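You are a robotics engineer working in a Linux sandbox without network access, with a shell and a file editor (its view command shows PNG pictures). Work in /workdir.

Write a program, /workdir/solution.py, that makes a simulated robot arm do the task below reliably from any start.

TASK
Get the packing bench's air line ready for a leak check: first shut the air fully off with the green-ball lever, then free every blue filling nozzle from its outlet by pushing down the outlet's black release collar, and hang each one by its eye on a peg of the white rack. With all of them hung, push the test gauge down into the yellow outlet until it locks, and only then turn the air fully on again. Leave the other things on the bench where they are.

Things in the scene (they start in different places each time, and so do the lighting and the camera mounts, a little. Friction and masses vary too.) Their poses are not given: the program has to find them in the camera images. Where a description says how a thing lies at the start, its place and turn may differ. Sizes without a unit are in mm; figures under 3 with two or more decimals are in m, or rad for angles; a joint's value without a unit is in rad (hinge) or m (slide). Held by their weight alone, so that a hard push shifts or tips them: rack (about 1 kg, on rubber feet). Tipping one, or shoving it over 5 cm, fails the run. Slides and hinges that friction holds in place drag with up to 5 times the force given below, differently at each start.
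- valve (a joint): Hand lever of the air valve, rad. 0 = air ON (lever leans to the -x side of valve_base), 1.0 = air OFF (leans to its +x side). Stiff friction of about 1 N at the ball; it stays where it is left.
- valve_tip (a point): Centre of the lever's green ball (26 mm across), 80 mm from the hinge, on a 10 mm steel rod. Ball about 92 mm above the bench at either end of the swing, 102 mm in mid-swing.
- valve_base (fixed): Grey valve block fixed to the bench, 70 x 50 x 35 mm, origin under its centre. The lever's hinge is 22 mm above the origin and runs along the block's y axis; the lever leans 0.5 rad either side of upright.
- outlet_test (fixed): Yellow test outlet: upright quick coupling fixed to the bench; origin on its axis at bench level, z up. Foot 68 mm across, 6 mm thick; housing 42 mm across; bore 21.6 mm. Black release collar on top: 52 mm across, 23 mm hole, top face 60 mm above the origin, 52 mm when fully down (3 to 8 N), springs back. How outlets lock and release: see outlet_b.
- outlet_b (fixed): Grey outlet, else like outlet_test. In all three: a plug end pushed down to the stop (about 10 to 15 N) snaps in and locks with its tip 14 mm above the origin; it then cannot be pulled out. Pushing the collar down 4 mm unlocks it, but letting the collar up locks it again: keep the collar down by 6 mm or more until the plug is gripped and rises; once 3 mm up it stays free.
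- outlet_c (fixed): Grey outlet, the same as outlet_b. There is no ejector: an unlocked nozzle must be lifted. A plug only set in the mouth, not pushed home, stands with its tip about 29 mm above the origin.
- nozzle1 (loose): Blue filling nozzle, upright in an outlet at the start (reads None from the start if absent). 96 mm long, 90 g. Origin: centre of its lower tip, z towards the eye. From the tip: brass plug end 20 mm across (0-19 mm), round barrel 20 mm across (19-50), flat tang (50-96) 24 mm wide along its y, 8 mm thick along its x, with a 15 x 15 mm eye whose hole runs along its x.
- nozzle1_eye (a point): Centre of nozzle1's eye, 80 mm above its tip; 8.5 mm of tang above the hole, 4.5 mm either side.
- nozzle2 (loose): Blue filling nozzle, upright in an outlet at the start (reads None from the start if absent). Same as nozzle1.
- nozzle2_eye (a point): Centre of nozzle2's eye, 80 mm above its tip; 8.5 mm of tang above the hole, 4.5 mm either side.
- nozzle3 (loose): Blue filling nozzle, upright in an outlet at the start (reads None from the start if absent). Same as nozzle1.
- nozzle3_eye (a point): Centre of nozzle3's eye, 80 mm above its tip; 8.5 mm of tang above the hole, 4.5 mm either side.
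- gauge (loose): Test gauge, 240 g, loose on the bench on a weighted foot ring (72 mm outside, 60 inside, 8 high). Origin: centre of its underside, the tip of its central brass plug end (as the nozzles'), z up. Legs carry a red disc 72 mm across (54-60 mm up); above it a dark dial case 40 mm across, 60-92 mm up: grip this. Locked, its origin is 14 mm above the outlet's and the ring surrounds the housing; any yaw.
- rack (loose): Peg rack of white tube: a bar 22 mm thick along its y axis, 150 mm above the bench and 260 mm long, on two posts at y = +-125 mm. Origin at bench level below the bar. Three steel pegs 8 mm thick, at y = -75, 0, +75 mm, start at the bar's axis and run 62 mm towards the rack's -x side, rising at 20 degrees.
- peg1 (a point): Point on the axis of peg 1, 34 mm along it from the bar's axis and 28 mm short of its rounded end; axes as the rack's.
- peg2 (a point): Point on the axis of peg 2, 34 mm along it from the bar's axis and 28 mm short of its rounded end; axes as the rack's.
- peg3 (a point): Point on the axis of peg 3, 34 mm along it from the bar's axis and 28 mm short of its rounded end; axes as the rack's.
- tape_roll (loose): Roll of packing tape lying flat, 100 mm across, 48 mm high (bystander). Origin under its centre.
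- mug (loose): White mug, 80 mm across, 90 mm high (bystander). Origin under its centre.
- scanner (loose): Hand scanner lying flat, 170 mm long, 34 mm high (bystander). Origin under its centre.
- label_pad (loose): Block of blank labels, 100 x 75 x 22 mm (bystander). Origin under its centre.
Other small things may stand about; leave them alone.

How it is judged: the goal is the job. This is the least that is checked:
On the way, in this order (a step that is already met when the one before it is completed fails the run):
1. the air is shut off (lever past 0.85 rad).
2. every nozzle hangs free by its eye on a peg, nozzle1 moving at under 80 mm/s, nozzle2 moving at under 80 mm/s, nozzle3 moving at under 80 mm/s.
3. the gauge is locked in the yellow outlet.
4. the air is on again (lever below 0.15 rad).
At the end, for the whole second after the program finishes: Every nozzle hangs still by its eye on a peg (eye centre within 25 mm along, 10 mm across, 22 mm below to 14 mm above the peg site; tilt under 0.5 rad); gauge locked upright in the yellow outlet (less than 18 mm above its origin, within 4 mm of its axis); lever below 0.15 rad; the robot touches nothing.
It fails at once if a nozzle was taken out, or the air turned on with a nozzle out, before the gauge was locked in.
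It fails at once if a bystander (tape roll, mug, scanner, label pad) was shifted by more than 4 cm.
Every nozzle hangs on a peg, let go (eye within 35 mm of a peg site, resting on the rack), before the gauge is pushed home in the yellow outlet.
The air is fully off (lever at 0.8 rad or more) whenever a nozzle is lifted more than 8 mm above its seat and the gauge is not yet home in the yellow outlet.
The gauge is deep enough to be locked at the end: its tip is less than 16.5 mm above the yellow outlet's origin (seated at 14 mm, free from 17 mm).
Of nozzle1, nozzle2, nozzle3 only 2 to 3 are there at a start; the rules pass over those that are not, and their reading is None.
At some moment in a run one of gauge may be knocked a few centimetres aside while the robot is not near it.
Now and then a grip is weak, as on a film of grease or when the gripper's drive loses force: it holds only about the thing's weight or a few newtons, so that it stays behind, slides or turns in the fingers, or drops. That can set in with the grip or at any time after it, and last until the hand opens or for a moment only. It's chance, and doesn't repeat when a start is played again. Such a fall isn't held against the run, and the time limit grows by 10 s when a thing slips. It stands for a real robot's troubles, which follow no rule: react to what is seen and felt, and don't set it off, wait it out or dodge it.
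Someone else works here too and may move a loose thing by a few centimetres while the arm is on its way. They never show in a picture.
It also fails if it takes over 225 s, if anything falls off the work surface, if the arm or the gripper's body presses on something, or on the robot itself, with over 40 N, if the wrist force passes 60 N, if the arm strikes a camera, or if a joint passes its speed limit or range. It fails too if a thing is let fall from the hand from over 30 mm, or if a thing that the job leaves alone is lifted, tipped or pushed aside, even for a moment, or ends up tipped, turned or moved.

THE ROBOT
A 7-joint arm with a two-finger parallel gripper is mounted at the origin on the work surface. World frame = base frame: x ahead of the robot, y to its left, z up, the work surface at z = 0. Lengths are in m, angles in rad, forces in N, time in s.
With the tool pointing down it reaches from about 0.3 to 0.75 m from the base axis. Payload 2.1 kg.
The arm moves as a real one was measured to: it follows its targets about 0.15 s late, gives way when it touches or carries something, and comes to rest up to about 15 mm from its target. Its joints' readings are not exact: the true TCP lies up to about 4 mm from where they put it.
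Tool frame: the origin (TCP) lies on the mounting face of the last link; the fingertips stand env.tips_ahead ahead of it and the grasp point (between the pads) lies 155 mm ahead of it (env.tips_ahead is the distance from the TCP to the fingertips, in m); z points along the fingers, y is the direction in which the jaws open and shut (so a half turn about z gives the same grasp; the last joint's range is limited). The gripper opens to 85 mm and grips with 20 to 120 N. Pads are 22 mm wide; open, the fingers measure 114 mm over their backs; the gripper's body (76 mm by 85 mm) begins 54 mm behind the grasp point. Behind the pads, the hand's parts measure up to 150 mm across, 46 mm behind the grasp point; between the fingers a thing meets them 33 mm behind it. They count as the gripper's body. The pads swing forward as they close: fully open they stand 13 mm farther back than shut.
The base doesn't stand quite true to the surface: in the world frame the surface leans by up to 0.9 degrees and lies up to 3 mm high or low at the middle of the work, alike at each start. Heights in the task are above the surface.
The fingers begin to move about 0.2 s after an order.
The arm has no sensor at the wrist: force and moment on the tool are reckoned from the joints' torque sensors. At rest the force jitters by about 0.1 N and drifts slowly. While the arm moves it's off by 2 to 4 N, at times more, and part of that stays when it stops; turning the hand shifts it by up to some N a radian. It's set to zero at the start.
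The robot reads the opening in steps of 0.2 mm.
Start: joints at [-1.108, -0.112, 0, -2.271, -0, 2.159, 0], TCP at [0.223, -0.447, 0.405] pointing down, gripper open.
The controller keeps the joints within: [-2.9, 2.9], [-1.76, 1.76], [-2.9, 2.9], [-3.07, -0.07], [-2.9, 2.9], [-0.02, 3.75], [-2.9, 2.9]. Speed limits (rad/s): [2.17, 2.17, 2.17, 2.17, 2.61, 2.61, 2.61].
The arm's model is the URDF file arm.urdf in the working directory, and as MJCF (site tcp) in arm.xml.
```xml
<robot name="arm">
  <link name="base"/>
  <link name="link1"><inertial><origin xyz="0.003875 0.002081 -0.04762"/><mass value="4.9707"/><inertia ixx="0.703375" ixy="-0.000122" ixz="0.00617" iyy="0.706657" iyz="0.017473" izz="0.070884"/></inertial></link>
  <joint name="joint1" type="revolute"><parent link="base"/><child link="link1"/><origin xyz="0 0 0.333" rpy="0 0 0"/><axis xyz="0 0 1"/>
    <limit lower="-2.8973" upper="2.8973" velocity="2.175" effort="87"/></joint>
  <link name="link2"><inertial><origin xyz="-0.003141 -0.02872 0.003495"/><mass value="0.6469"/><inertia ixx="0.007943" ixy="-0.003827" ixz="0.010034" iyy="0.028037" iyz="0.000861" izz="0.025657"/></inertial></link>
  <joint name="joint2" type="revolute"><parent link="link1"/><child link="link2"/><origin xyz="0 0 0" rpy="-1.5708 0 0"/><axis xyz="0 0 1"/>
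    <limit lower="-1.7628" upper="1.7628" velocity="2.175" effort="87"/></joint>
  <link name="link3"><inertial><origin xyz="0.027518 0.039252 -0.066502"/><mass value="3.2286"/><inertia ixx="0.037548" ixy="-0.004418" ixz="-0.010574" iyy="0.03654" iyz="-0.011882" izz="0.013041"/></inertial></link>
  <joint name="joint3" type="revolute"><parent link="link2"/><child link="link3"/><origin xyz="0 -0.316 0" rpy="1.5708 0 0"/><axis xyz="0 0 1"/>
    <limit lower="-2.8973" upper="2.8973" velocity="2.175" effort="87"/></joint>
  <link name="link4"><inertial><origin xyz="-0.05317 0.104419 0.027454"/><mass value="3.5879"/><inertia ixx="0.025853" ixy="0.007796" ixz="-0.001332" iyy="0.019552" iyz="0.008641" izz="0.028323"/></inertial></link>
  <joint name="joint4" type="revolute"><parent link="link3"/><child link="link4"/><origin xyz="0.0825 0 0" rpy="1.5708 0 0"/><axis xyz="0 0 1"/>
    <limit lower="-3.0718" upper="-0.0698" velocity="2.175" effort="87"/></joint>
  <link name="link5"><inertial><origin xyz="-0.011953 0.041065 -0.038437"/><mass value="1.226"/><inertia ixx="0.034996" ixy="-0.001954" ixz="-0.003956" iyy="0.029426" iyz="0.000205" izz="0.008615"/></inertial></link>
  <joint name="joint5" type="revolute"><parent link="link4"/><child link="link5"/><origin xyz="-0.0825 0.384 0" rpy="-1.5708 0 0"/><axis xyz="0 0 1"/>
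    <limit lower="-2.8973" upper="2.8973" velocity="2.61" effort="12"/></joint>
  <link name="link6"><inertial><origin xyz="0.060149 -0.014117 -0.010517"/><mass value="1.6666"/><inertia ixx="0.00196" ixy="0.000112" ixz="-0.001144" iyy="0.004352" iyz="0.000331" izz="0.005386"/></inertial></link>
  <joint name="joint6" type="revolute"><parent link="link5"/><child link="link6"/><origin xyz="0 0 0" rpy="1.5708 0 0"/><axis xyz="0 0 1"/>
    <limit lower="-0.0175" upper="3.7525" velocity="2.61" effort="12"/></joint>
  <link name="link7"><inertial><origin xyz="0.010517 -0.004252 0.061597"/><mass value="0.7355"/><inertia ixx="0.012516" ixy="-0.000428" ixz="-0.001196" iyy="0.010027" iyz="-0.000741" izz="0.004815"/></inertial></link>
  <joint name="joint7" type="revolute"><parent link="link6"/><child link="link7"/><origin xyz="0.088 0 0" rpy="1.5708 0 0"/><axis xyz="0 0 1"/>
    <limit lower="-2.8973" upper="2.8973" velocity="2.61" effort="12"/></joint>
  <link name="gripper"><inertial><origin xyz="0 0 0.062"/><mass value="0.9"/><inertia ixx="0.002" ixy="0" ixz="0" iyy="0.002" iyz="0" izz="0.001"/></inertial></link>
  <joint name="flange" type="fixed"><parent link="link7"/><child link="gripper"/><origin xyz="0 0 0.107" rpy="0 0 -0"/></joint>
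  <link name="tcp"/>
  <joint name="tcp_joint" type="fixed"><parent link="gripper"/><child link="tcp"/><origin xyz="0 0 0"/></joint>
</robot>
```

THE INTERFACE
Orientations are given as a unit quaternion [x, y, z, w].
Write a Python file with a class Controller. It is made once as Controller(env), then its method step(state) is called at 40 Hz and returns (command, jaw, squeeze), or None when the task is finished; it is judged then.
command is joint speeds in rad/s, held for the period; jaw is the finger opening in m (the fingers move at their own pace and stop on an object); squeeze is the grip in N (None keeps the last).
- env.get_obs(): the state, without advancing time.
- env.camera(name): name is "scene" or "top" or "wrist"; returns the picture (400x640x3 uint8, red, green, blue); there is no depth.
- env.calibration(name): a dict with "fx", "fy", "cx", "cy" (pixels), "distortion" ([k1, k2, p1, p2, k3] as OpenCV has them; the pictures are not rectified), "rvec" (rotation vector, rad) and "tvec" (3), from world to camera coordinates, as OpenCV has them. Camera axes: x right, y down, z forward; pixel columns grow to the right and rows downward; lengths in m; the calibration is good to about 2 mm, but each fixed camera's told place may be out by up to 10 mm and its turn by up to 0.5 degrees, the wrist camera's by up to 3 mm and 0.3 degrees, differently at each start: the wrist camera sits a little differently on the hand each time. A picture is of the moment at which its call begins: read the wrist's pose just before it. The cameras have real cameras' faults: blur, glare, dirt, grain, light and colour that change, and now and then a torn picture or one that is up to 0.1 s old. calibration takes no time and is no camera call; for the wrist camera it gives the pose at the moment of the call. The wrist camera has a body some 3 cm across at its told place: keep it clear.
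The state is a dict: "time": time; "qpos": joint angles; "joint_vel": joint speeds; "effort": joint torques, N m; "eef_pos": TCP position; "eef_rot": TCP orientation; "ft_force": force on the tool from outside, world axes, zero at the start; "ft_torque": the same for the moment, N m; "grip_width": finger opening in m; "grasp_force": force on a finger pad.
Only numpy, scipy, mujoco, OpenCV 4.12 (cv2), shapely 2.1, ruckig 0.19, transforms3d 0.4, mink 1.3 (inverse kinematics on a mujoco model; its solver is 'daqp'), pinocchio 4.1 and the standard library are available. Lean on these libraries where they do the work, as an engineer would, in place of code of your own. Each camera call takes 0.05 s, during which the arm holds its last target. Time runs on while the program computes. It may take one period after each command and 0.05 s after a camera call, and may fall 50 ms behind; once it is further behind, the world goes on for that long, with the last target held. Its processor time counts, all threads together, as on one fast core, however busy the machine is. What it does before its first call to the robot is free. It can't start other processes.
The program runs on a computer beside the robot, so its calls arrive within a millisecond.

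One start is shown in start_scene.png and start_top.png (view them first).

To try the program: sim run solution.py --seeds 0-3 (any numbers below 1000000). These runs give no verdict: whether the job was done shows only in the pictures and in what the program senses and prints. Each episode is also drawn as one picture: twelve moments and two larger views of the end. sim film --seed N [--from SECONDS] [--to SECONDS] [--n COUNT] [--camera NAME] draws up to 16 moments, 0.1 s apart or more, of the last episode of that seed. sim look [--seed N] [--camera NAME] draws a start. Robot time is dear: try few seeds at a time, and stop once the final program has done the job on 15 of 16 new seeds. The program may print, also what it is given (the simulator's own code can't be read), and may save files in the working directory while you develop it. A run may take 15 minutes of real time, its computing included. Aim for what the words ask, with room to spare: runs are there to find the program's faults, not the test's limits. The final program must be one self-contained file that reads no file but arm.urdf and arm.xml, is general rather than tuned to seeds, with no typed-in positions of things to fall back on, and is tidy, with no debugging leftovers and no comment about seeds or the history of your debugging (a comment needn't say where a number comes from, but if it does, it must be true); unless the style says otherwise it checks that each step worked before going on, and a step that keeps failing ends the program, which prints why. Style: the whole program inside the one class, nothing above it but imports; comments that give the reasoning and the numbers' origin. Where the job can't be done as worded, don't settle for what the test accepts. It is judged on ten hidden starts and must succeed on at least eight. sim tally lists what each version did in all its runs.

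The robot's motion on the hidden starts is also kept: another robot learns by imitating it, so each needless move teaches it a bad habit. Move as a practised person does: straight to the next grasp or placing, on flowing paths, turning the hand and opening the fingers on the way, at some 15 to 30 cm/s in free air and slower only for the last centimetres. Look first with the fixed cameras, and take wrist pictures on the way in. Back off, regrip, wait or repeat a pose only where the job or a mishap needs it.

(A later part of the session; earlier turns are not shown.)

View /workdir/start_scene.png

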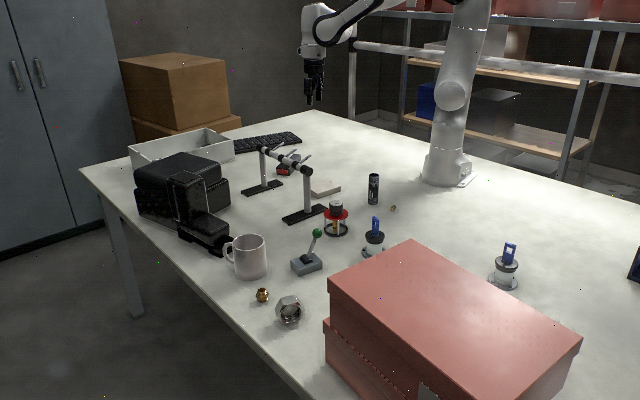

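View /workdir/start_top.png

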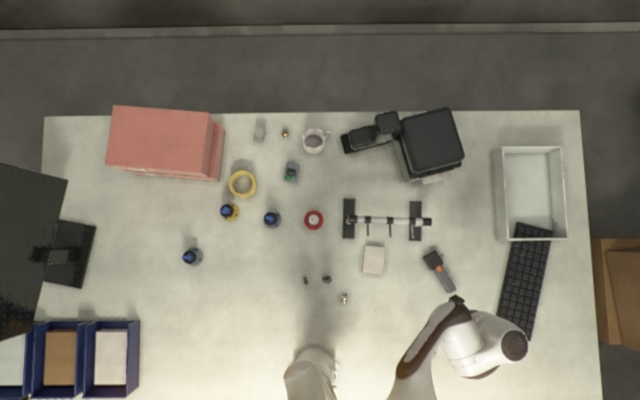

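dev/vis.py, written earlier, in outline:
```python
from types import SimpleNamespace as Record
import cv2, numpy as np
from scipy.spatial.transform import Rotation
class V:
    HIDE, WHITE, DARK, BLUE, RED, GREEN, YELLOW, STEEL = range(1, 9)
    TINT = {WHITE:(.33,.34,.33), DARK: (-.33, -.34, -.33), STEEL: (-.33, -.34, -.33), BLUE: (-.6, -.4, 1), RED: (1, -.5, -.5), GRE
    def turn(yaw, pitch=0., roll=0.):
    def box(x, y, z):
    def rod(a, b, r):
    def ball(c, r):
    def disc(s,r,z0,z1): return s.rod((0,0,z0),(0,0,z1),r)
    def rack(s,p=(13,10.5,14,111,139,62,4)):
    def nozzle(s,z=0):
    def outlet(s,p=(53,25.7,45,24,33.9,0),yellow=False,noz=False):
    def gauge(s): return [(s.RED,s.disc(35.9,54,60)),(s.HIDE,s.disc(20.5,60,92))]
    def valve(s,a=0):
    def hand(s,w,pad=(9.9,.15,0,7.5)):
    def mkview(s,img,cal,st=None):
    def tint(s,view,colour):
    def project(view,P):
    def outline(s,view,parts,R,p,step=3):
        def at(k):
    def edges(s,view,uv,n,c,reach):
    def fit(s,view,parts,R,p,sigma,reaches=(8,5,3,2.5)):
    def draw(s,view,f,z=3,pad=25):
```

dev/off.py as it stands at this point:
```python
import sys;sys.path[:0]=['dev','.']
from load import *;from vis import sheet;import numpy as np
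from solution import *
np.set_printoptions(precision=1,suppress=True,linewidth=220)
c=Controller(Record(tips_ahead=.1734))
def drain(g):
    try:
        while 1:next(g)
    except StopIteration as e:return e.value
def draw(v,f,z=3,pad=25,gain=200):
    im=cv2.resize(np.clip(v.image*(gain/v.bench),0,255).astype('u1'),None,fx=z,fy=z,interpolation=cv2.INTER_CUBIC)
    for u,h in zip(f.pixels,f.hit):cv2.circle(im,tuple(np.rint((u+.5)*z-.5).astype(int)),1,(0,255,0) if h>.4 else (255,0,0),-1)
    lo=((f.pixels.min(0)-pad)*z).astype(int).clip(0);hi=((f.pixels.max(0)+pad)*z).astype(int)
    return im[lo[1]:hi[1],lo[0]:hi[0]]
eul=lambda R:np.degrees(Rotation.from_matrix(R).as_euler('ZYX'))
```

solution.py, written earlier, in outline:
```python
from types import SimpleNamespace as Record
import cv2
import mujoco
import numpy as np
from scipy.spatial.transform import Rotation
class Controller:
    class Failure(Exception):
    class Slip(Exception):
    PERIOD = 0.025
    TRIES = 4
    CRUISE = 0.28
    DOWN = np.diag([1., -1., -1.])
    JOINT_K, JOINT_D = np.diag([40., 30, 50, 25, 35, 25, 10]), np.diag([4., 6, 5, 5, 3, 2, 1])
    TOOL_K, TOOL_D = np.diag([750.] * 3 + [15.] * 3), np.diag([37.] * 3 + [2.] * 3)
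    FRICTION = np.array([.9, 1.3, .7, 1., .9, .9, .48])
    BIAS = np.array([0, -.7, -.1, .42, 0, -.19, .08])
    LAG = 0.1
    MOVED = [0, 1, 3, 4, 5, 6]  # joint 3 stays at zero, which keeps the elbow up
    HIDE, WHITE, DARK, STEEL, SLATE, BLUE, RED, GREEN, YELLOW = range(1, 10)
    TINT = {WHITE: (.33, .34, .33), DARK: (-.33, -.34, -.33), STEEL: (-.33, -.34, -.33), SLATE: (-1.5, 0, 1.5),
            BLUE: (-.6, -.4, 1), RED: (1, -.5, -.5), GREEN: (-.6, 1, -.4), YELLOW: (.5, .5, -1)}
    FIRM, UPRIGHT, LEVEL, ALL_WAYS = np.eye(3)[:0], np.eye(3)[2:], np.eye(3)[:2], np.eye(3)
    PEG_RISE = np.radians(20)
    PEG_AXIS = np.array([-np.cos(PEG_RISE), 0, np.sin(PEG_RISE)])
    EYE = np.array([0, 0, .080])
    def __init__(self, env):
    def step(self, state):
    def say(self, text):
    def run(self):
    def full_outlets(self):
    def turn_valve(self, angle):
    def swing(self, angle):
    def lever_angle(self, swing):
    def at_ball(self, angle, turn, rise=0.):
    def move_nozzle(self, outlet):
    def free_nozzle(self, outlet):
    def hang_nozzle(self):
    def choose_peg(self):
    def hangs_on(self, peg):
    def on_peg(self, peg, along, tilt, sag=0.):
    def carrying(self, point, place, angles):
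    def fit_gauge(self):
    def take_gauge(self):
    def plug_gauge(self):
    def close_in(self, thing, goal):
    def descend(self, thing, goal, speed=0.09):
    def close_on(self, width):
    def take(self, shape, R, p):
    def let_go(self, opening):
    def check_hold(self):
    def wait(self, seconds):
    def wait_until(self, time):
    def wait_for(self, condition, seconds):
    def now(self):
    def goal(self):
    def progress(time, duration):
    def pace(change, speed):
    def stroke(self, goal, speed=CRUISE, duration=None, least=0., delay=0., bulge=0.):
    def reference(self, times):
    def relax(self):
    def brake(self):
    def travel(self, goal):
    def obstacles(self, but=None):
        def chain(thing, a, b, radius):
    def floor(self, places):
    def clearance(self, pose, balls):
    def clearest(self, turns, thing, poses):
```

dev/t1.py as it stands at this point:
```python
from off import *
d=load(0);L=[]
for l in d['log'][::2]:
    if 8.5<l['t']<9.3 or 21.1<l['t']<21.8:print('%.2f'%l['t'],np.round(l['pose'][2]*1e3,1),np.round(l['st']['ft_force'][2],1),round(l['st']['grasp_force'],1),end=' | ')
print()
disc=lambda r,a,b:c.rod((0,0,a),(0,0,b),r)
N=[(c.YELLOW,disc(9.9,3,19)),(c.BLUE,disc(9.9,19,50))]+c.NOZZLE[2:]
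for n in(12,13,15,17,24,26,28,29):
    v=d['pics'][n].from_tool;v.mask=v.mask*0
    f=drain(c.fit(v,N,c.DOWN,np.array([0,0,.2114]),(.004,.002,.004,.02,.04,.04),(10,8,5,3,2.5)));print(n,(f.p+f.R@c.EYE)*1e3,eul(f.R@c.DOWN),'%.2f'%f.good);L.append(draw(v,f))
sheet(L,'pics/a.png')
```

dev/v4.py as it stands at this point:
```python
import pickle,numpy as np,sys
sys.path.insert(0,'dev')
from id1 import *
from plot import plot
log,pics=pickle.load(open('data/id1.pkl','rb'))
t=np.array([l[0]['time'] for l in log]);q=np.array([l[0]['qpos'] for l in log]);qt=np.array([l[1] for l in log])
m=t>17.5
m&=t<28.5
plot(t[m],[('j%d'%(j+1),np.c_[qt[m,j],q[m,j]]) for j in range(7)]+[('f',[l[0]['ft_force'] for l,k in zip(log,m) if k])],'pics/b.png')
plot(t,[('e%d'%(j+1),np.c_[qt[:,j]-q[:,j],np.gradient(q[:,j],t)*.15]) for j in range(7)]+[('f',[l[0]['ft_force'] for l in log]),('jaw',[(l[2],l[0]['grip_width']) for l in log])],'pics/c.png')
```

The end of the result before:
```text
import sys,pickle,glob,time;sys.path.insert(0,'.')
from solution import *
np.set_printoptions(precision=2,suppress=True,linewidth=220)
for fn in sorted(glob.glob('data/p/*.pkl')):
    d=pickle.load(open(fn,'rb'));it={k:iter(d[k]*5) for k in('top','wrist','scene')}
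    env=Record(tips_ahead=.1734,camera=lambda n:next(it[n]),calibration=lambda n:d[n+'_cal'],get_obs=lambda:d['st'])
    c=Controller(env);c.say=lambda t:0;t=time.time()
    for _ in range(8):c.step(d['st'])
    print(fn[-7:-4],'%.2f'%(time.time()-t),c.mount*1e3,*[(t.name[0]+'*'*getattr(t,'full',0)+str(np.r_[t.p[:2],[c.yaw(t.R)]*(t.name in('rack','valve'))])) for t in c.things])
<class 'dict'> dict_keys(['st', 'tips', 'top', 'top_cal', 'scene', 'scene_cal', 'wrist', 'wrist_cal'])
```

```bash
cd /workdir && cat > dev/t9.py <<'E'
import sys;sys.path[:0]=['dev','.']
import pickle,glob,numpy as np,cv2
from solution import *
from vis import sheet
np.set_printoptions(precision=0,suppress=True,linewidth=220)
def start(n):
    d=pickle.load(open('data/p/%03d.pkl'%n,'rb'));it={k:iter(d[k]*9) for k in('top','wrist','scene')}
    env=Record(tips_ahead=.1734,camera=lambda n:next(it[n]),calibration=lambda n:d[n+'_cal'],get_obs=lambda:d['st'])
    c=Controller(env);c.say=lambda t:0;c.state=d['st'];c.survey();return c,d
if __name__=='__main__':
  L=[]
  for n in range(36):
    c,d=start(n);r=c.rack
    print(n,len(c.full_outlets()),'rack',r.p*1e3,'gauge',r.R.T@(c.gauge.p-r.p)*1e3,'ball',r.R.T@(c.lever.p-r.p)*1e3, 'r',[int(np.hypot(*t.p[:2])*1e3) for t in c.things])
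    top=c.top_view();im=top.plan(d['top'][0],.05)[::-1,::-1];im=np.clip(im*(190/np.median(im)),0,255).astype('u1').copy()
    im=im[30:230,50:420].copy();cv2.putText(im,str(n),(3,18),0,.6,(255,0,255),2);L.append(im)
  print(-Rotation.from_rotvec(d['top_cal']['rvec']).as_matrix().T@d['top_cal']['tvec']*1e3,d['top_cal']['fx'],d['wrist_cal']['fx'])
  sheet(L,'pics/a.png',1850)
E
python3 dev/t9.py
```

View /workdir/pics/a.png

```text
0 2 rack [ 528. -220.    0.] gauge [-69. 354.   0.] ball [ 45. 303.  93.] r [572, 478, 578, 629, 654]
1 2 rack [ 648. -130.    0.] gauge [-127.   64.    0.] ball [-161.  186.   93.] r [660, 528, 502, 509, 571]
2 2 rack [ 558. -298.    0.] gauge [ 42. 291.   0.] ball [ 51. 435.  93.] r [632, 600, 624, 515, 568]
3 2 rack [ 576. -190.    0.] gauge [-93. 258.   0.] ball [110. 166.  93.] r [606, 440, 654, 639, 560, 438]
4 3 rack [ 558. -112.    0.] gauge [-93.  23.   0.] ball [-132.  189.   93.] r [569, 476, 472, 628, 690, 424]
5 3 rack [ 564. -268.    0.] gauge [-85. 228.   0.] ball [ 38. 264.  93.] r [624, 507, 633, 542, 585, 439]
6 3 rack [ 618. -202.    0.] gauge [-227.  157.    0.] ball [-137.  317.   93.] r [650, 423, 556, 712, 568, 451]
7 2 rack [ 672. -148.    0.] gauge [-207.   48.    0.] ball [-50. 231.  93.] r [688, 476, 641, 534, 612]
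8 3 rack [ 546. -346.    0.] gauge [-48. 369.   0.] ball [ 35. 433.  93.] r [646, 543, 638, 519, 617, 596]
9 3 rack [ 684. -124.    0.] gauge [-197.   76.    0.] ball [-18. 227.  93.] r [695, 498, 700, 463, 651, 521]
10 2 rack [ 672. -106.    0.] gauge [-228.  144.    0.] ball [-72. 285.  93.] r [680, 445, 626, 578, 517]
11 3 rack [ 498. -364.    0.] gauge [ 60. 399.   0.] ball [ 12. 507.  93.] r [616, 559, 529, 415, 582, 440]
12 3 rack [ 564. -268.    0.] gauge [-138.  367.    0.] ball [-87. 295.  93.] r [624, 484, 514, 706, 539, 447]
13 2 rack [ 582. -184.    0.] gauge [-145.  160.    0.] ball [ 13. 235.  93.] r [610, 447, 611, 508, 647]
14 2 rack [ 594. -118.    0.] gauge [-26.  31.   0.] ball [ 41. 218.  93.] r [605, 568, 591, 495, 624, 625]
15 2 rack [ 540. -178.    0.] gauge [-30. 228.   0.] ball [-15. 399.  93.] r [568, 512, 569, 680, 430]
16 2 rack [ 570. -322.    0.] gauge [-11. 237.   0.] ball [-64. 503.  93.] r [654, 594, 596, 437, 591, 556]
17 2 rack [ 702. -100.    0.] gauge [-189.   57.    0.] ball [-162.  219.   93.] r [709, 514, 552, 642, 597]
18 2 rack [ 588. -154.    0.] gauge [-44. 226.   0.] ball [ 18. 293.  93.] r [607, 562, 638, 518, 527]
19 2 rack [ 678. -130.    0.] gauge [-228.  105.    0.] ball [-63. 222.  93.] r [690, 450, 621, 481, 465]
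20 2 rack [ 636. -100.    0.] gauge [-186.  119.    0.] ball [-25. 212.  93.] r [643, 432, 582, 473, 595]
21 3 rack [ 504. -256.    0.] gauge [ 56. 330.   0.] ball [ -7. 232.  93.] r [565, 545, 483, 663, 512, 611]
22 3 rack [ 510. -322.    0.] gauge [ -6. 367.   0.] ball [196. 324.  93.] r [603, 439, 645, 638, 638, 455]
23 2 rack [ 570. -292.    0.] gauge [-33. 261.   0.] ball [ 12. 369.  93.] r [640, 537, 587, 598, 676]
24 3 rack [ 558. -232.    0.] gauge [-35. 283.   0.] ball [ 62. 361.  93.] r [604, 542, 654, 587, 627, 605]
25 2 rack [ 570. -346.    0.] gauge [-117.  435.    0.] ball [-33. 447.  93.] r [666, 461, 546, 680, 578]
26 3 rack [ 534. -346.    0.] gauge [-85. 435.   0.] ball [131. 524.  93.] r [636, 431, 659, 563, 525, 617]
27 2 rack [ 612. -148.    0.] gauge [-72. 184.   0.] ball [ 43. 252.  93.] r [629, 498, 603, 520, 621, 642]
28 2 rack [ 564. -316.    0.] gauge [-57. 300.   0.] ball [ 12. 516.  93.] r [646, 507, 609, 628, 530]
29 3 rack [ 534. -136.    0.] gauge [ 58. 219.   0.] ball [129. 197.  93.] r [551, 585, 654, 629, 698, 461]
30 3 rack [ 522. -334.    0.] gauge [ 76. 416.   0.] ball [113. 303.  93.] r [619, 529, 579, 439, 614, 469]
31 3 rack [ 654. -154.    0.] gauge [-138.  138.    0.] ball [-60. 318.  93.] r [671, 516, 616, 661, 564, 490]
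32 2 rack [ 534. -274.    0.] gauge [-47. 225.   0.] ball [168. 422.  93.] r [600, 440, 622, 564, 580]
33 2 rack [ 522. -238.    0.] gauge [-64. 279.   0.] ball [ 24. 224.  93.] r [573, 494, 573, 439, 544]
34 3 rack [ 636. -154.    0.] gauge [-143.  114.    0.] ball [-182.  229.   93.] r [654, 516, 508, 639, 426, 591]
35 2 rack [ 546. -166.    0.] gauge [-150.  289.    0.] ball [115. 145.  93.] r [570, 434, 669, 424, 659]
[ 443.  -17. 1483.] 393.66 406.28888888888895
```

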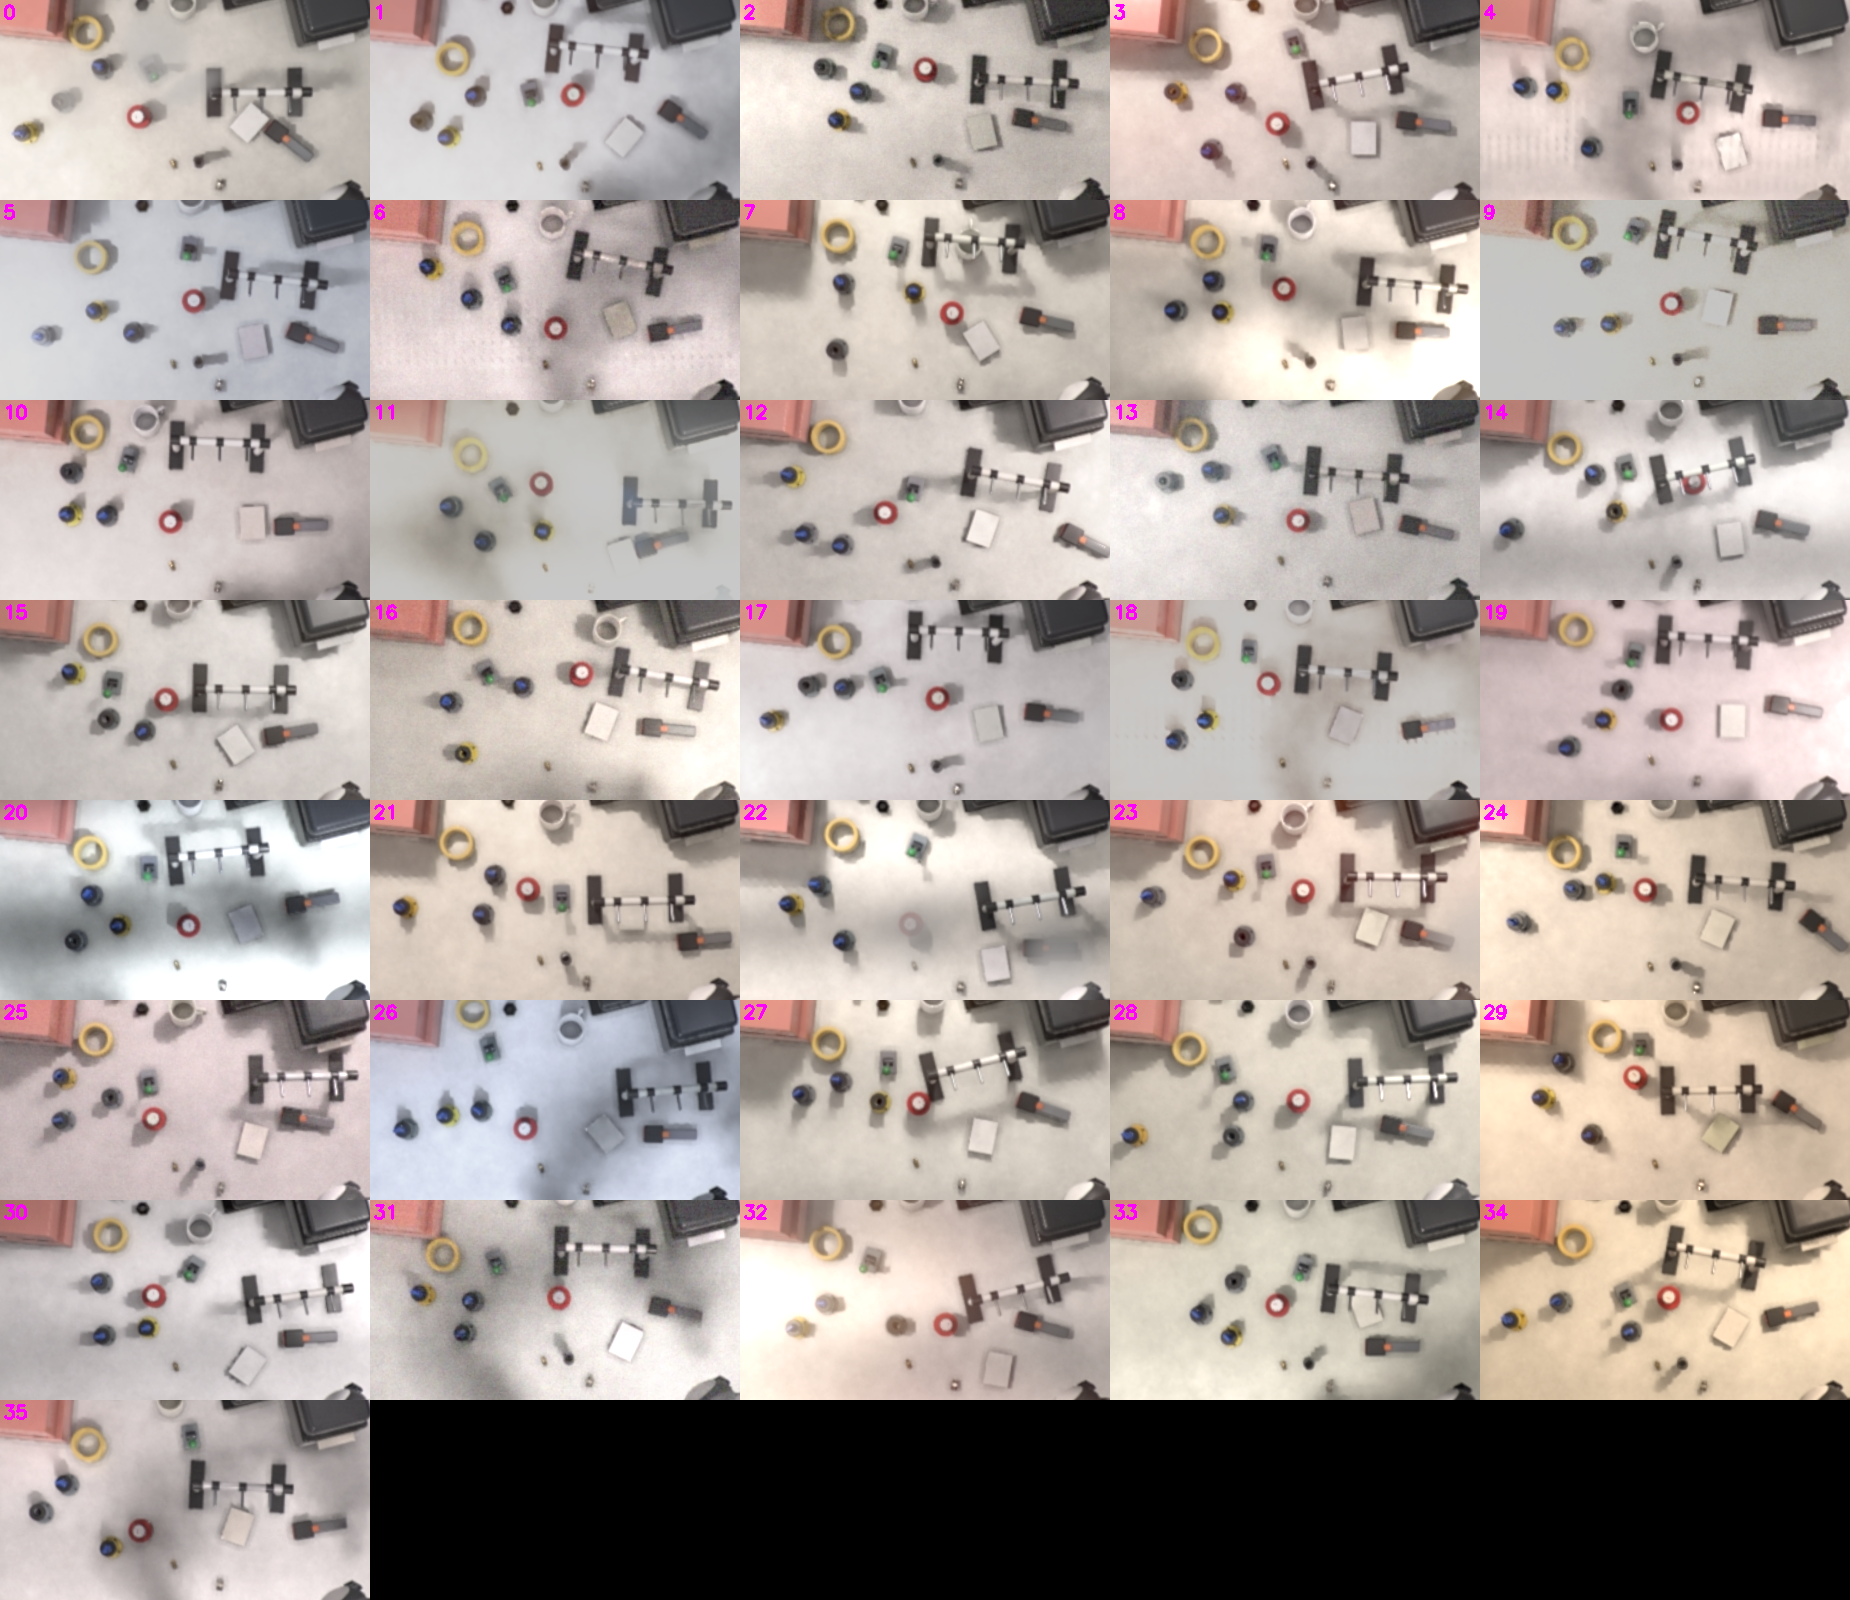

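```bash
cd /workdir && cat > dev/t10.py <<'E'
from t9 import *
import time
L=[]
for n in range(36):
    c,d=start(n);top=c.top_view();t=time.time()
    g=np.log(top.plan(top.grey,.088).clip(.05))
    best=0
    a=np.linspace(0,2*np.pi,24,endpoint=False);P=np.pad(g,20,'edge');H,W=g.shape
    def at(r,a):
        return cv2.warpAffine(g,np.array([[1,0,r/3*np.cos(a)],[0,1,r/3*np.sin(a)]]),(W,H),flags=cv2.INTER_LINEAR|cv2.WARP_INVERSE_MAP,borderMode=cv2.BORDER_REPLICATE)
    cap=lambda x:x/(.05+abs(x))
    s=sum(cap(at(38,k)-np.maximum(at(31,k),at(45,k)-.03)) for k in a)/24
    free=(c.grid[...,0]>.3)&(c.grid[...,0]<.87)&(abs(c.grid[...,1])<.55)&(c.ring(top.plan(top.yellow,.088),30,45)<.04)
    p,v=c.peak(s*free);_,v2=c.peak(s*free*c.beyond(p,.06));print(n,p*1e3,'%.2f %.2f %.2f'%(v,v2,time.time()-t))
    im=top.plan(d['top'][0],.088);im=np.clip(im*(190/np.median(im)),0,255).astype('u1');i,j=((p-c.grid[0,0])/.003).round().astype(int)
    im=np.pad(im,((30,30),(30,30),(0,0)))[i:i+60,j:j+60][::-1,::-1];im=cv2.resize(im,None,fx=3.4,fy=3.4,interpolation=cv2.INTER_CUBIC);cv2.putText(im,str(n),(3,18),0,.6,(255,0,255),2);L.append(im)
sheet(L,'pics/a.png',1850)
E
python3 dev/t10.py
cat > dev/t11.py <<'E'
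from off import *
L=[]
for sd in range(6):
    d=load(sd)
    for f in d['fits']:
        if f.tool and f.fit and c.BLUE in f.fit.by_paint:
            v=d['pics'][f.n].from_tool;R,p=f.fit.R,f.fit.p
            cam=R.T@(-v.R.T@v.t-p)
            face=np.array([(np.sign(cam[0])*4,y,z) for y in np.linspace(-9,9,13) for z in np.linspace(54,72,10)])/1e3
            b=c.sample(c.tint(v,c.BLUE),c.project(v,face@R.T+p)[None])[0]
            cov=np.mean(b<.45*np.percentile(b,85))
            print(sd,f.n,'%.1f'%f.t,'cov %.2f blue %.2f'%(cov,np.percentile(b,85)),np.sign(cam[0]))
            im=np.clip(v.image*(230/v.bench),0,255).astype('u1')[190:400,200:360].copy();cv2.putText(im,'%d %d %.2f'%(sd,f.n,cov),(3,18),0,.5,(255,0,255),2);L.append(im)
sheet(L,'pics/c.png')
E
python3 dev/t11.py
```

View /workdir/pics/a.png

View /workdir/pics/c.png

```text
0 [795.   5.] 0.44 0.22 0.08
1 [804.  29.] 0.36 0.22 0.08
2 [786. 119.] 0.31 0.18 0.07
3 [777. 107.] 0.31 0.23 0.07
4 [693.  56.] 0.61 0.29 0.07
5 [810. -22.] 0.36 0.29 0.07
6 [732.   2.] 0.48 0.23 0.07
7 [780. 119.] 0.26 0.22 0.07
8 [732. -28.] 0.53 0.24 0.07
9 [750. -16.] 0.19 0.17 0.07
10 [741. 113.] 0.49 0.21 0.07
11 [816.   5.] 0.45 0.22 0.07
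12 [810.  29.] 0.48 0.19 0.07
13 [834.   8.] 0.23 0.19 0.07
14 [846. 104.] 0.30 0.27 0.07
15 [783. 131.] 0.22 0.16 0.07
16 [ 714. -163.] 0.62 0.26 0.07
17 [858.  35.] 0.32 0.20 0.07
18 [780. -16.] 0.39 0.22 0.10
19 [846.  11.] 0.37 0.27 0.09
20 [804. -22.] 0.49 0.20 0.11
21 [795. 131.] 0.28 0.22 0.10
22 [771. 116.] 0.31 0.22 0.11
23 [753.  -4.] 0.47 0.30 0.11
24 [801.   5.] 0.37 0.20 0.08
25 [777.  -1.] 0.33 0.28 0.07
26 [714. -52.] 0.39 0.23 0.08
27 [777. 116.] 0.26 0.24 0.08
28 [768. -19.] 0.36 0.28 0.08
29 [843.  92.] 0.24 0.20 0.07
30 [720. -55.] 0.26 0.24 0.07
31 [840. -37.] 0.57 0.22 0.07
32 [786. 134.] 0.26 0.17 0.08
33 [798. -10.] 0.51 0.27 0.13
34 [774. 119.] 0.29 0.27 0.11
35 [801.  38.] 0.44 0.21 0.07
0 50 37.9 cov 0.42 blue 0.06 -1.0
0 51 40.7 cov 0.42 blue 0.05 -1.0
1 10 9.9 cov 0.08 blue 0.48 -1.0
1 14 12.4 cov 0.02 blue 0.53 -1.0
1 15 14.8 cov 0.52 blue 0.42 -1.0
1 22 20.7 cov 0.02 blue 0.46 -1.0
1 26 23.5 cov 0.01 blue 0.55 -1.0
1 27 25.8 cov 0.50 blue 0.42 -1.0
2 9 10.5 cov 0.00 blue 0.19 -1.0
2 14 13.4 cov 0.00 blue 0.21 -1.0
2 15 15.7 cov 0.00 blue 0.22 -1.0
3 11 10.4 cov 0.00 blue 0.24 -1.0
3 16 12.9 cov 0.02 blue 0.24 -1.0
3 17 15.2 cov 0.45 blue 0.14 -1.0
3 24 21.1 cov 0.00 blue 0.20 -1.0
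3 28 23.7 cov 0.04 blue 0.22 -1.0
3 29 26.1 cov 0.38 blue 0.11 -1.0
4 11 10.8 cov 0.05 blue 0.36 -1.0
4 15 13.6 cov 0.00 blue 0.47 -1.0
4 16 15.9 cov 0.44 blue 0.37 -1.0
4 23 21.9 cov 0.00 blue 0.31 -1.0
4 27 24.6 cov 0.00 blue 0.44 -1.0
4 28 26.9 cov 0.35 blue 0.33 -1.0
4 35 33.0 cov 0.01 blue 0.36 -1.0
4 39 35.7 cov 0.00 blue 0.42 -1.0
4 40 38.1 cov 0.28 blue 0.28 -1.0
5 10 10.9 cov 0.00 blue 0.25 -1.0
5 14 13.8 cov 0.00 blue 0.26 -1.0
5 15 16.1 cov 0.46 blue 0.22 -1.0
5 23 22.8 cov 0.00 blue 0.48 -1.0
5 27 26.0 cov 0.05 blue 0.32 -1.0
5 28 28.3 cov 0.52 blue 0.30 -1.0
5 35 35.0 cov 0.00 blue 0.25 -1.0
5 39 38.2 cov 0.01 blue 0.32 -1.0
5 40 40.6 cov 0.51 blue 0.30 -1.0
```

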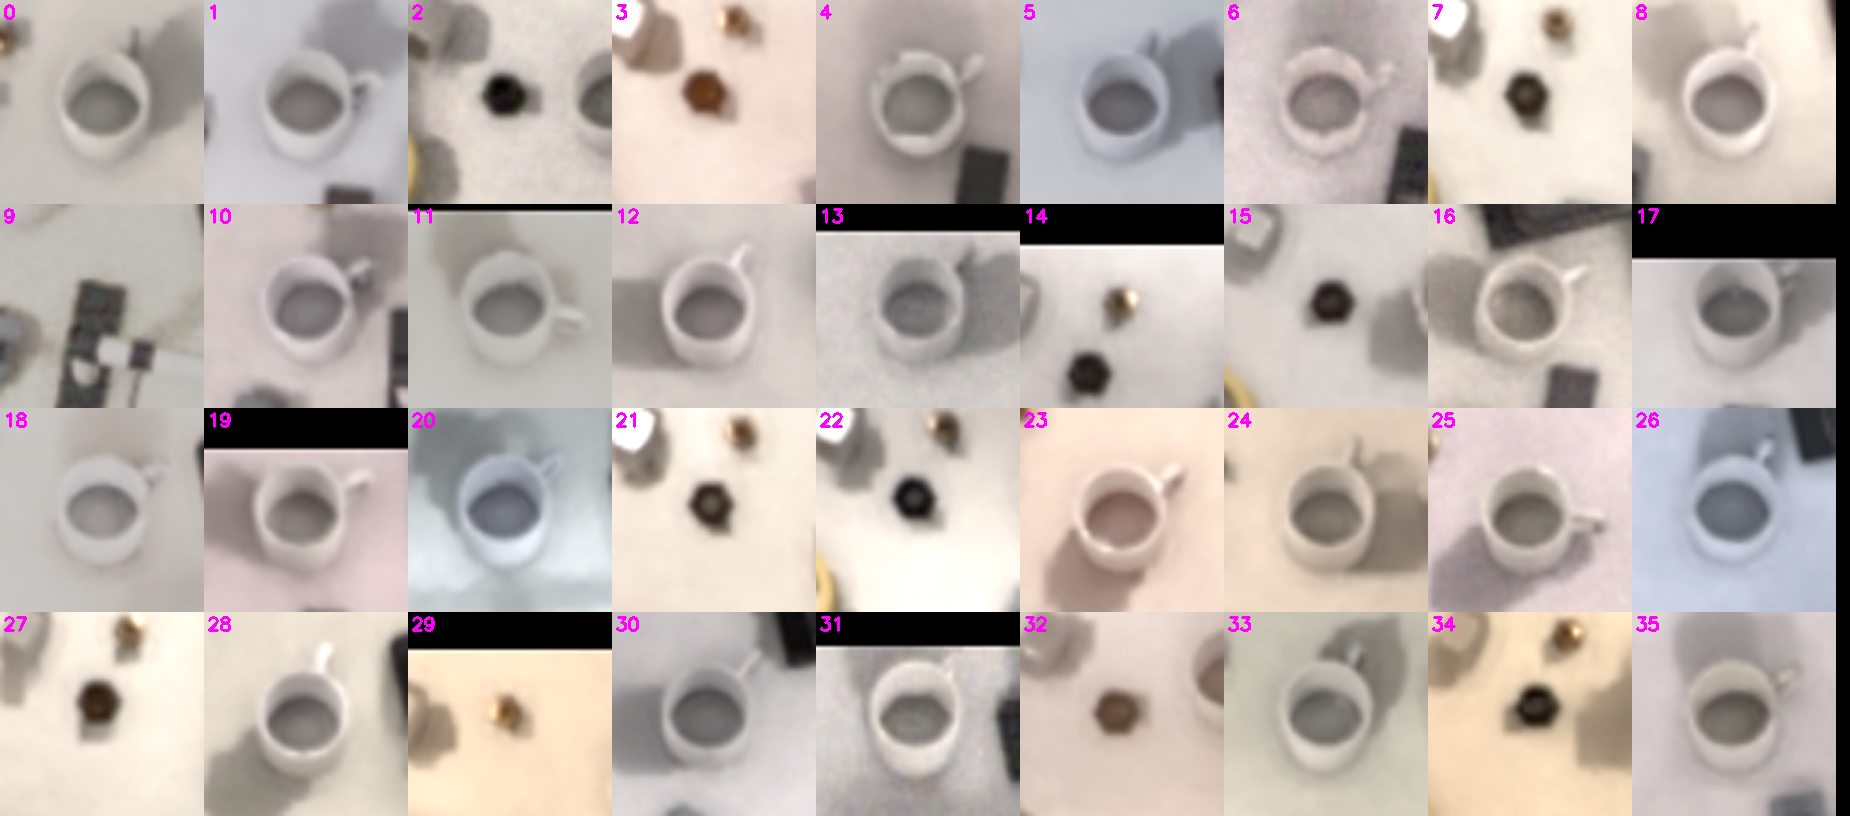

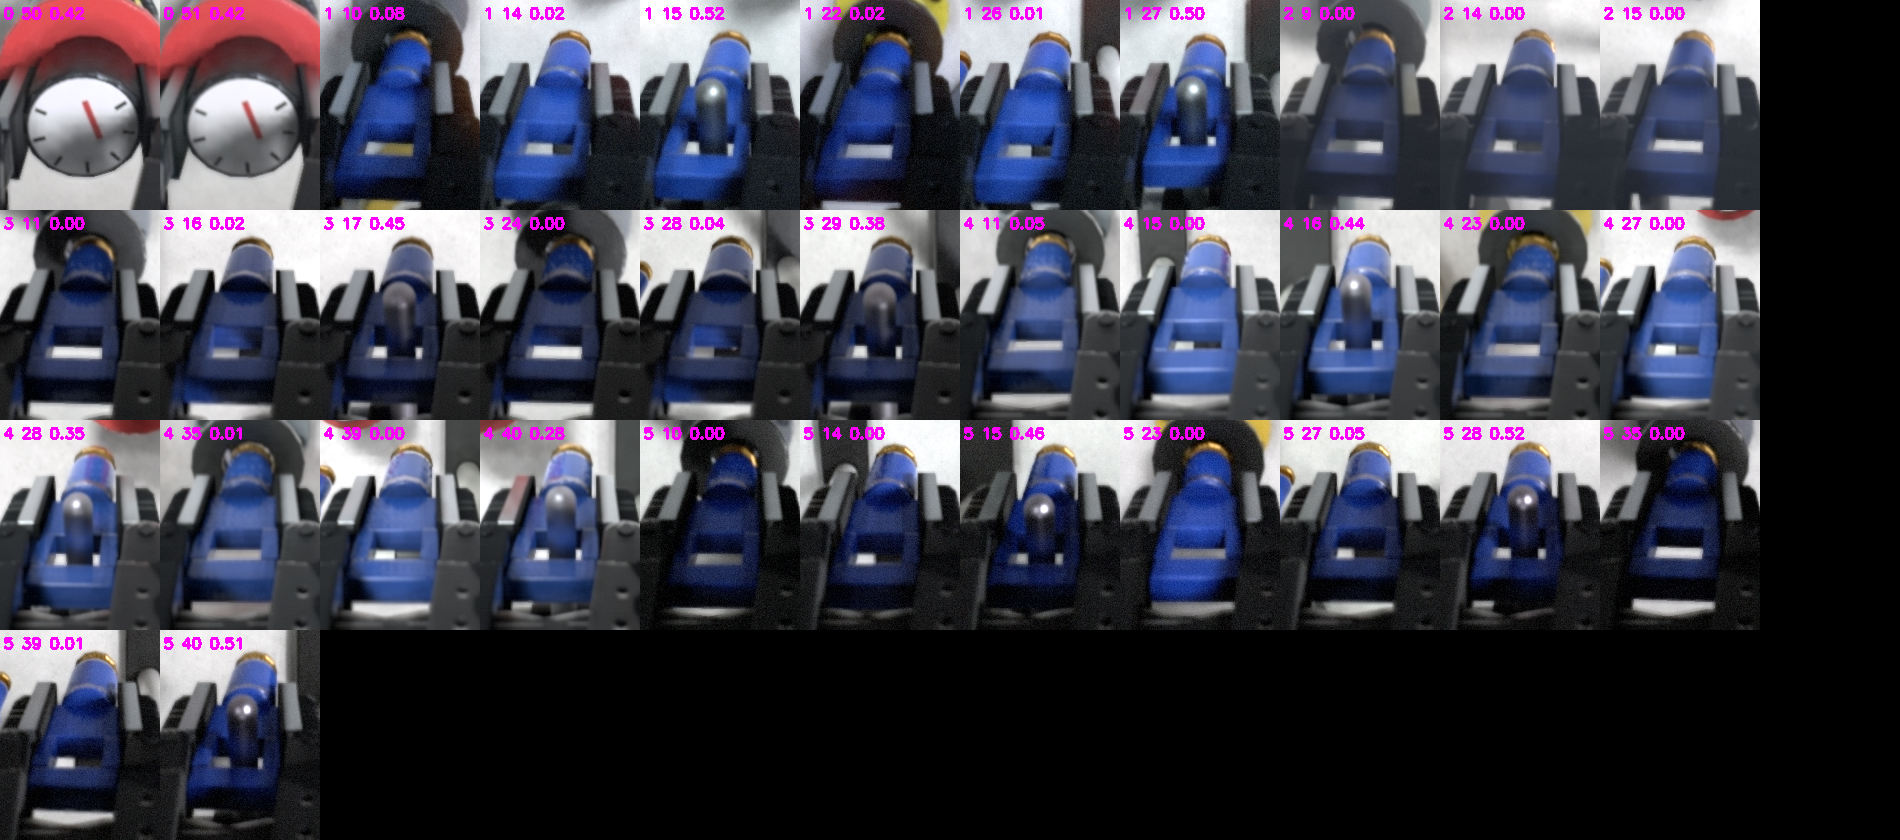

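```bash
cd /workdir && cat > dev/t12.py <<'E'
from off import *
import time
def slipped(c,view,shape,R,p):
    points,normals,paints=c.outline(view,shape,R,p,step=4)
    across=np.abs(normals[:,1])>0.5
    points,normals,paints=points[across],normals[across],paints[across]
    pads=c.tip-(0,0,0.018)
    turns,slides=np.arange(-.6,.61,.025),np.arange(-.008,.04,.001)
    Rs=Rotation.from_euler('y',turns).as_matrix()
    places=(points@R.T+p-pads-slides[:,None,None]*R[:,2])
    px=c.project(view,places.reshape(-1,3)@Rs.transpose(0,2,1)+pads).reshape(-1,len(points),2)
    score=0
    for paint in set(paints):
        m=paints==paint
        sl=cv2.Sobel(cv2.GaussianBlur(c.tint(view,paint),(0,0),1.2),-1,0,1,scale=-1/8)
        f=cv2.remap(sl/(abs(sl)+.01),px[:,m].astype('f4'),None,cv2.INTER_LINEAR)
        score=score+f@normals[m,1]/len(points)
    score=score.reshape(len(turns),-1)
    i,j=np.unravel_index(score.argmax(),score.shape)
    return Rs[i]@R,pads+Rs[i]@(p-pads-slides[j]*R[:,2]),score.max(),score,turns[i],slides[j]
rng=np.random.default_rng(0);L=[]
for sd in range(1,6):
    d=load(sd)
    for f in d['fits']:
        if f.tool and f.fit and (c.BLUE in f.fit.by_paint or c.RED in f.fit.by_paint):
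            v=d['pics'][f.n].from_tool;R,p=f.fit.R,f.fit.p;noz=c.BLUE in f.fit.by_paint
            S=c.NOZZLE if noz else c.GAUGE+[(c.DARK,c.rod((0,0,1.5),(0,0,7),35.5))]
            t=time.time();r=slipped(c,v,S,R,p);t=time.time()-t
            o=[]
            for sl,tu in((.006,0),(.015,0),(.0,.2),(.01,-.25)):
                T=Rotation.from_euler('y',-tu).as_matrix();pads=c.tip-(0,0,.018);R0=T@R;p0=pads+T@(p-pads)+sl*R0[:,2]
                q=slipped(c,v,S,R0,p0);o.append('%3.0f %5.2f %.2f|'%((q[5]-sl)*1e3,q[4]-tu,q[2]))
            print(sd,f.n,noz,'%.3f'%t,'turn %5.2f slide %3.0f score %.2f (%.2f)  '%(r[4],r[5]*1e3,r[2],r[3][23:26,7:10].max()),*o)
            L.append(np.repeat(cv2.resize((r[3].clip(0,.7)*360).astype('u1'),None,fx=4,fy=4)[...,None],3,2))
sheet(L,'pics/a.png')
E
python3 dev/t12.py
```

```text
1 10 True 0.046 turn  0.00 slide   0 score 0.69 (0.69)     0  0.00 0.75|   0  0.00 0.75|   0  0.00 0.76|   0  0.00 0.54|
1 14 True 0.037 turn  0.00 slide   0 score 0.69 (0.69)     0  0.00 0.75|   0  0.00 0.75|   0  0.00 0.76|   0  0.00 0.56|
1 15 True 0.037 turn  0.00 slide   0 score 0.66 (0.66)     0  0.00 0.68|   0  0.00 0.67|   0  0.00 0.68|   0  0.00 0.56|
1 22 True 0.032 turn  0.00 slide   2 score 0.57 (0.54)     0  0.00 0.62|   0  0.00 0.63|   0  0.00 0.64|   7  0.05 0.50|
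1 26 True 0.034 turn  0.00 slide   0 score 0.75 (0.75)     0  0.00 0.77|   0  0.00 0.75|   0  0.00 0.76|   0  0.00 0.54|
1 27 True 0.036 turn  0.03 slide   3 score 0.64 (0.36)     3  0.03 0.63|   3  0.03 0.63|   3  0.03 0.65|   3  0.03 0.55|
1 34 False 0.036 turn -0.02 slide  -3 score 0.71 (0.71)    -3 -0.02 0.70|  -3 -0.02 0.71|  -3 -0.02 0.72|   2  0.00 0.70|
1 39 False 0.037 turn -0.02 slide  -4 score 0.69 (0.68)    -4 -0.02 0.69|  -4 -0.02 0.69|  -4 -0.02 0.71|   3  0.00 0.71|
1 40 False 0.036 turn -0.02 slide  -2 score 0.70 (0.70)    -2 -0.02 0.69|  -2 -0.02 0.70|  -2 -0.02 0.71|  -1 -0.02 0.70|
2 9 True 0.041 turn  0.00 slide   0 score 0.49 (0.49)     0  0.00 0.57|   0  0.00 0.57|   0  0.00 0.58|   7  0.05 0.36|
2 14 True 0.039 turn  0.00 slide   0 score 0.55 (0.55)     0  0.00 0.62|   0  0.00 0.61|   0  0.00 0.62|   0  0.00 0.40|
2 15 True 0.040 turn  0.00 slide   0 score 0.58 (0.58)     0  0.00 0.63|   0  0.00 0.62|   0  0.00 0.63|   0  0.00 0.43|
3 11 True 0.044 turn  0.00 slide   0 score 0.47 (0.47)     0  0.00 0.56|   0  0.00 0.57|   0  0.00 0.56|   7  0.05 0.41|
3 16 True 0.041 turn  0.00 slide   0 score 0.59 (0.59)     0  0.00 0.63|   0  0.00 0.63|   0  0.00 0.61|   0  0.00 0.45|
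3 17 True 0.043 turn  0.00 slide   0 score 0.44 (0.44)     0 -0.02 0.52|   0 -0.02 0.52|   0 -0.02 0.52|   7  0.05 0.42|
3 24 True 0.041 turn  0.00 slide   0 score 0.55 (0.55)     0  0.00 0.61|   0  0.00 0.62|   0  0.00 0.62|   7  0.05 0.41|
3 28 True 0.041 turn  0.00 slide   0 score 0.59 (0.59)     0  0.00 0.63|   0  0.00 0.62|   0  0.00 0.63|   0  0.00 0.44|
3 29 True 0.042 turn  0.00 slide   0 score 0.43 (0.43)    -1  0.00 0.52|  -1  0.00 0.52|  -1  0.00 0.52|   6  0.05 0.39|
3 37 False 0.041 turn -0.10 slide  -6 score 0.57 (0.53)    -6 -0.10 0.57|  -6 -0.10 0.57|  -7 -0.10 0.59|  -5 -0.10 0.63|
3 42 False 0.041 turn  0.00 slide  -1 score 0.63 (0.63)    -1  0.00 0.63|  -1  0.00 0.63|  -1  0.00 0.65|   1  0.00 0.63|
3 43 False 0.038 turn  0.00 slide  -1 score 0.55 (0.55)    -1  0.00 0.54|  -1  0.00 0.55|  -1  0.00 0.56|  -1  0.00 0.57|
4 11 True 0.046 turn  0.00 slide   0 score 0.58 (0.58)     0  0.00 0.60|  -1  0.00 0.69|  -1  0.00 0.70|   0  0.00 0.42|
4 15 True 0.041 turn  0.00 slide   0 score 0.73 (0.73)     0  0.00 0.74|   0  0.00 0.76|   0  0.00 0.76|   0  0.00 0.57|
4 16 True 0.043 turn  0.00 slide   0 score 0.65 (0.65)     0  0.00 0.65|   0  0.00 0.67|   0  0.00 0.67|   0  0.00 0.54|
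4 23 True 0.042 turn  0.00 slide   0 score 0.64 (0.64)     0 -0.02 0.69|   0 -0.02 0.68|   0 -0.02 0.70|   0  0.00 0.51|
4 27 True 0.040 turn  0.00 slide   0 score 0.73 (0.73)     0  0.00 0.76|   0  0.00 0.76|   0  0.00 0.73|   0  0.00 0.55|
4 28 True 0.042 turn  0.00 slide   0 score 0.68 (0.68)     0  0.00 0.68|   0  0.00 0.67|   0  0.00 0.68|   0  0.00 0.53|
4 35 True 0.043 turn  0.00 slide   0 score 0.64 (0.64)     0  0.00 0.65|   0 -0.02 0.69|   0  0.00 0.64|   0  0.00 0.49|
4 39 True 0.043 turn  0.00 slide   0 score 0.68 (0.68)     0  0.00 0.68|   0 -0.02 0.73|   0  0.00 0.68|   0  0.00 0.52|
4 40 True 0.042 turn  0.00 slide   0 score 0.64 (0.64)     0  0.00 0.66|   0  0.00 0.67|   0  0.00 0.67|   0  0.00 0.52|
5 10 True 0.043 turn  0.00 slide   0 score 0.52 (0.52)     0  0.00 0.64|   0  0.00 0.63|   0  0.00 0.63|   7  0.05 0.45|
5 14 True 0.024 turn  0.00 slide   0 score 0.57 (0.57)     0  0.00 0.66|   0  0.00 0.65|   0  0.00 0.66|   8  0.05 0.50|
5 15 True 0.030 turn  0.00 slide   0 score 0.50 (0.50)     0  0.00 0.63|   0  0.00 0.64|   0  0.00 0.64|   7  0.05 0.52|
5 23 True 0.036 turn  0.00 slide   0 score 0.68 (0.68)     0  0.00 0.68|   0  0.00 0.78|   0  0.00 0.70|  -1  0.00 0.54|
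5 27 True 0.037 turn  0.00 slide   0 score 0.52 (0.52)     0  0.00 0.54|   0  0.00 0.66|   0  0.00 0.56|   7  0.05 0.52|
5 28 True 0.036 turn  0.00 slide   0 score 0.47 (0.47)     0  0.00 0.48|   0  0.00 0.63|   0  0.00 0.64|   7  0.05 0.50|
5 35 True 0.037 turn  0.00 slide   0 score 0.42 (0.42)     0  0.00 0.43|   0  0.00 0.53|   0  0.00 0.54|   8  0.05 0.47|
5 39 True 0.038 turn  0.00 slide   0 score 0.50 (0.50)     0  0.00 0.50|   0  0.00 0.64|   0  0.00 0.58|   8  0.05 0.54|
5 40 True 0.037 turn  0.00 slide   0 score 0.49 (0.49)     0  0.00 0.49|   0  0.00 0.64|   0  0.00 0.57|   7  0.05 0.53|
5 48 False 0.036 turn  0.00 slide   1 score 0.70 (0.70)     1  0.00 0.71|   2  0.00 0.71|   1  0.00 0.72|   2  0.00 0.72|
5 53 False 0.036 turn -0.02 slide  -4 score 0.67 (0.66)     3  0.00 0.66|   2  0.00 0.67|   3  0.00 0.68|   2  0.00 0.70|
5 54 False 0.034 turn -0.02 slide  -2 score 0.70 (0.69)    -2 -0.02 0.69|  -2 -0.02 0.69|  -2 -0.02 0.71|  -2 -0.02 0.68|
```

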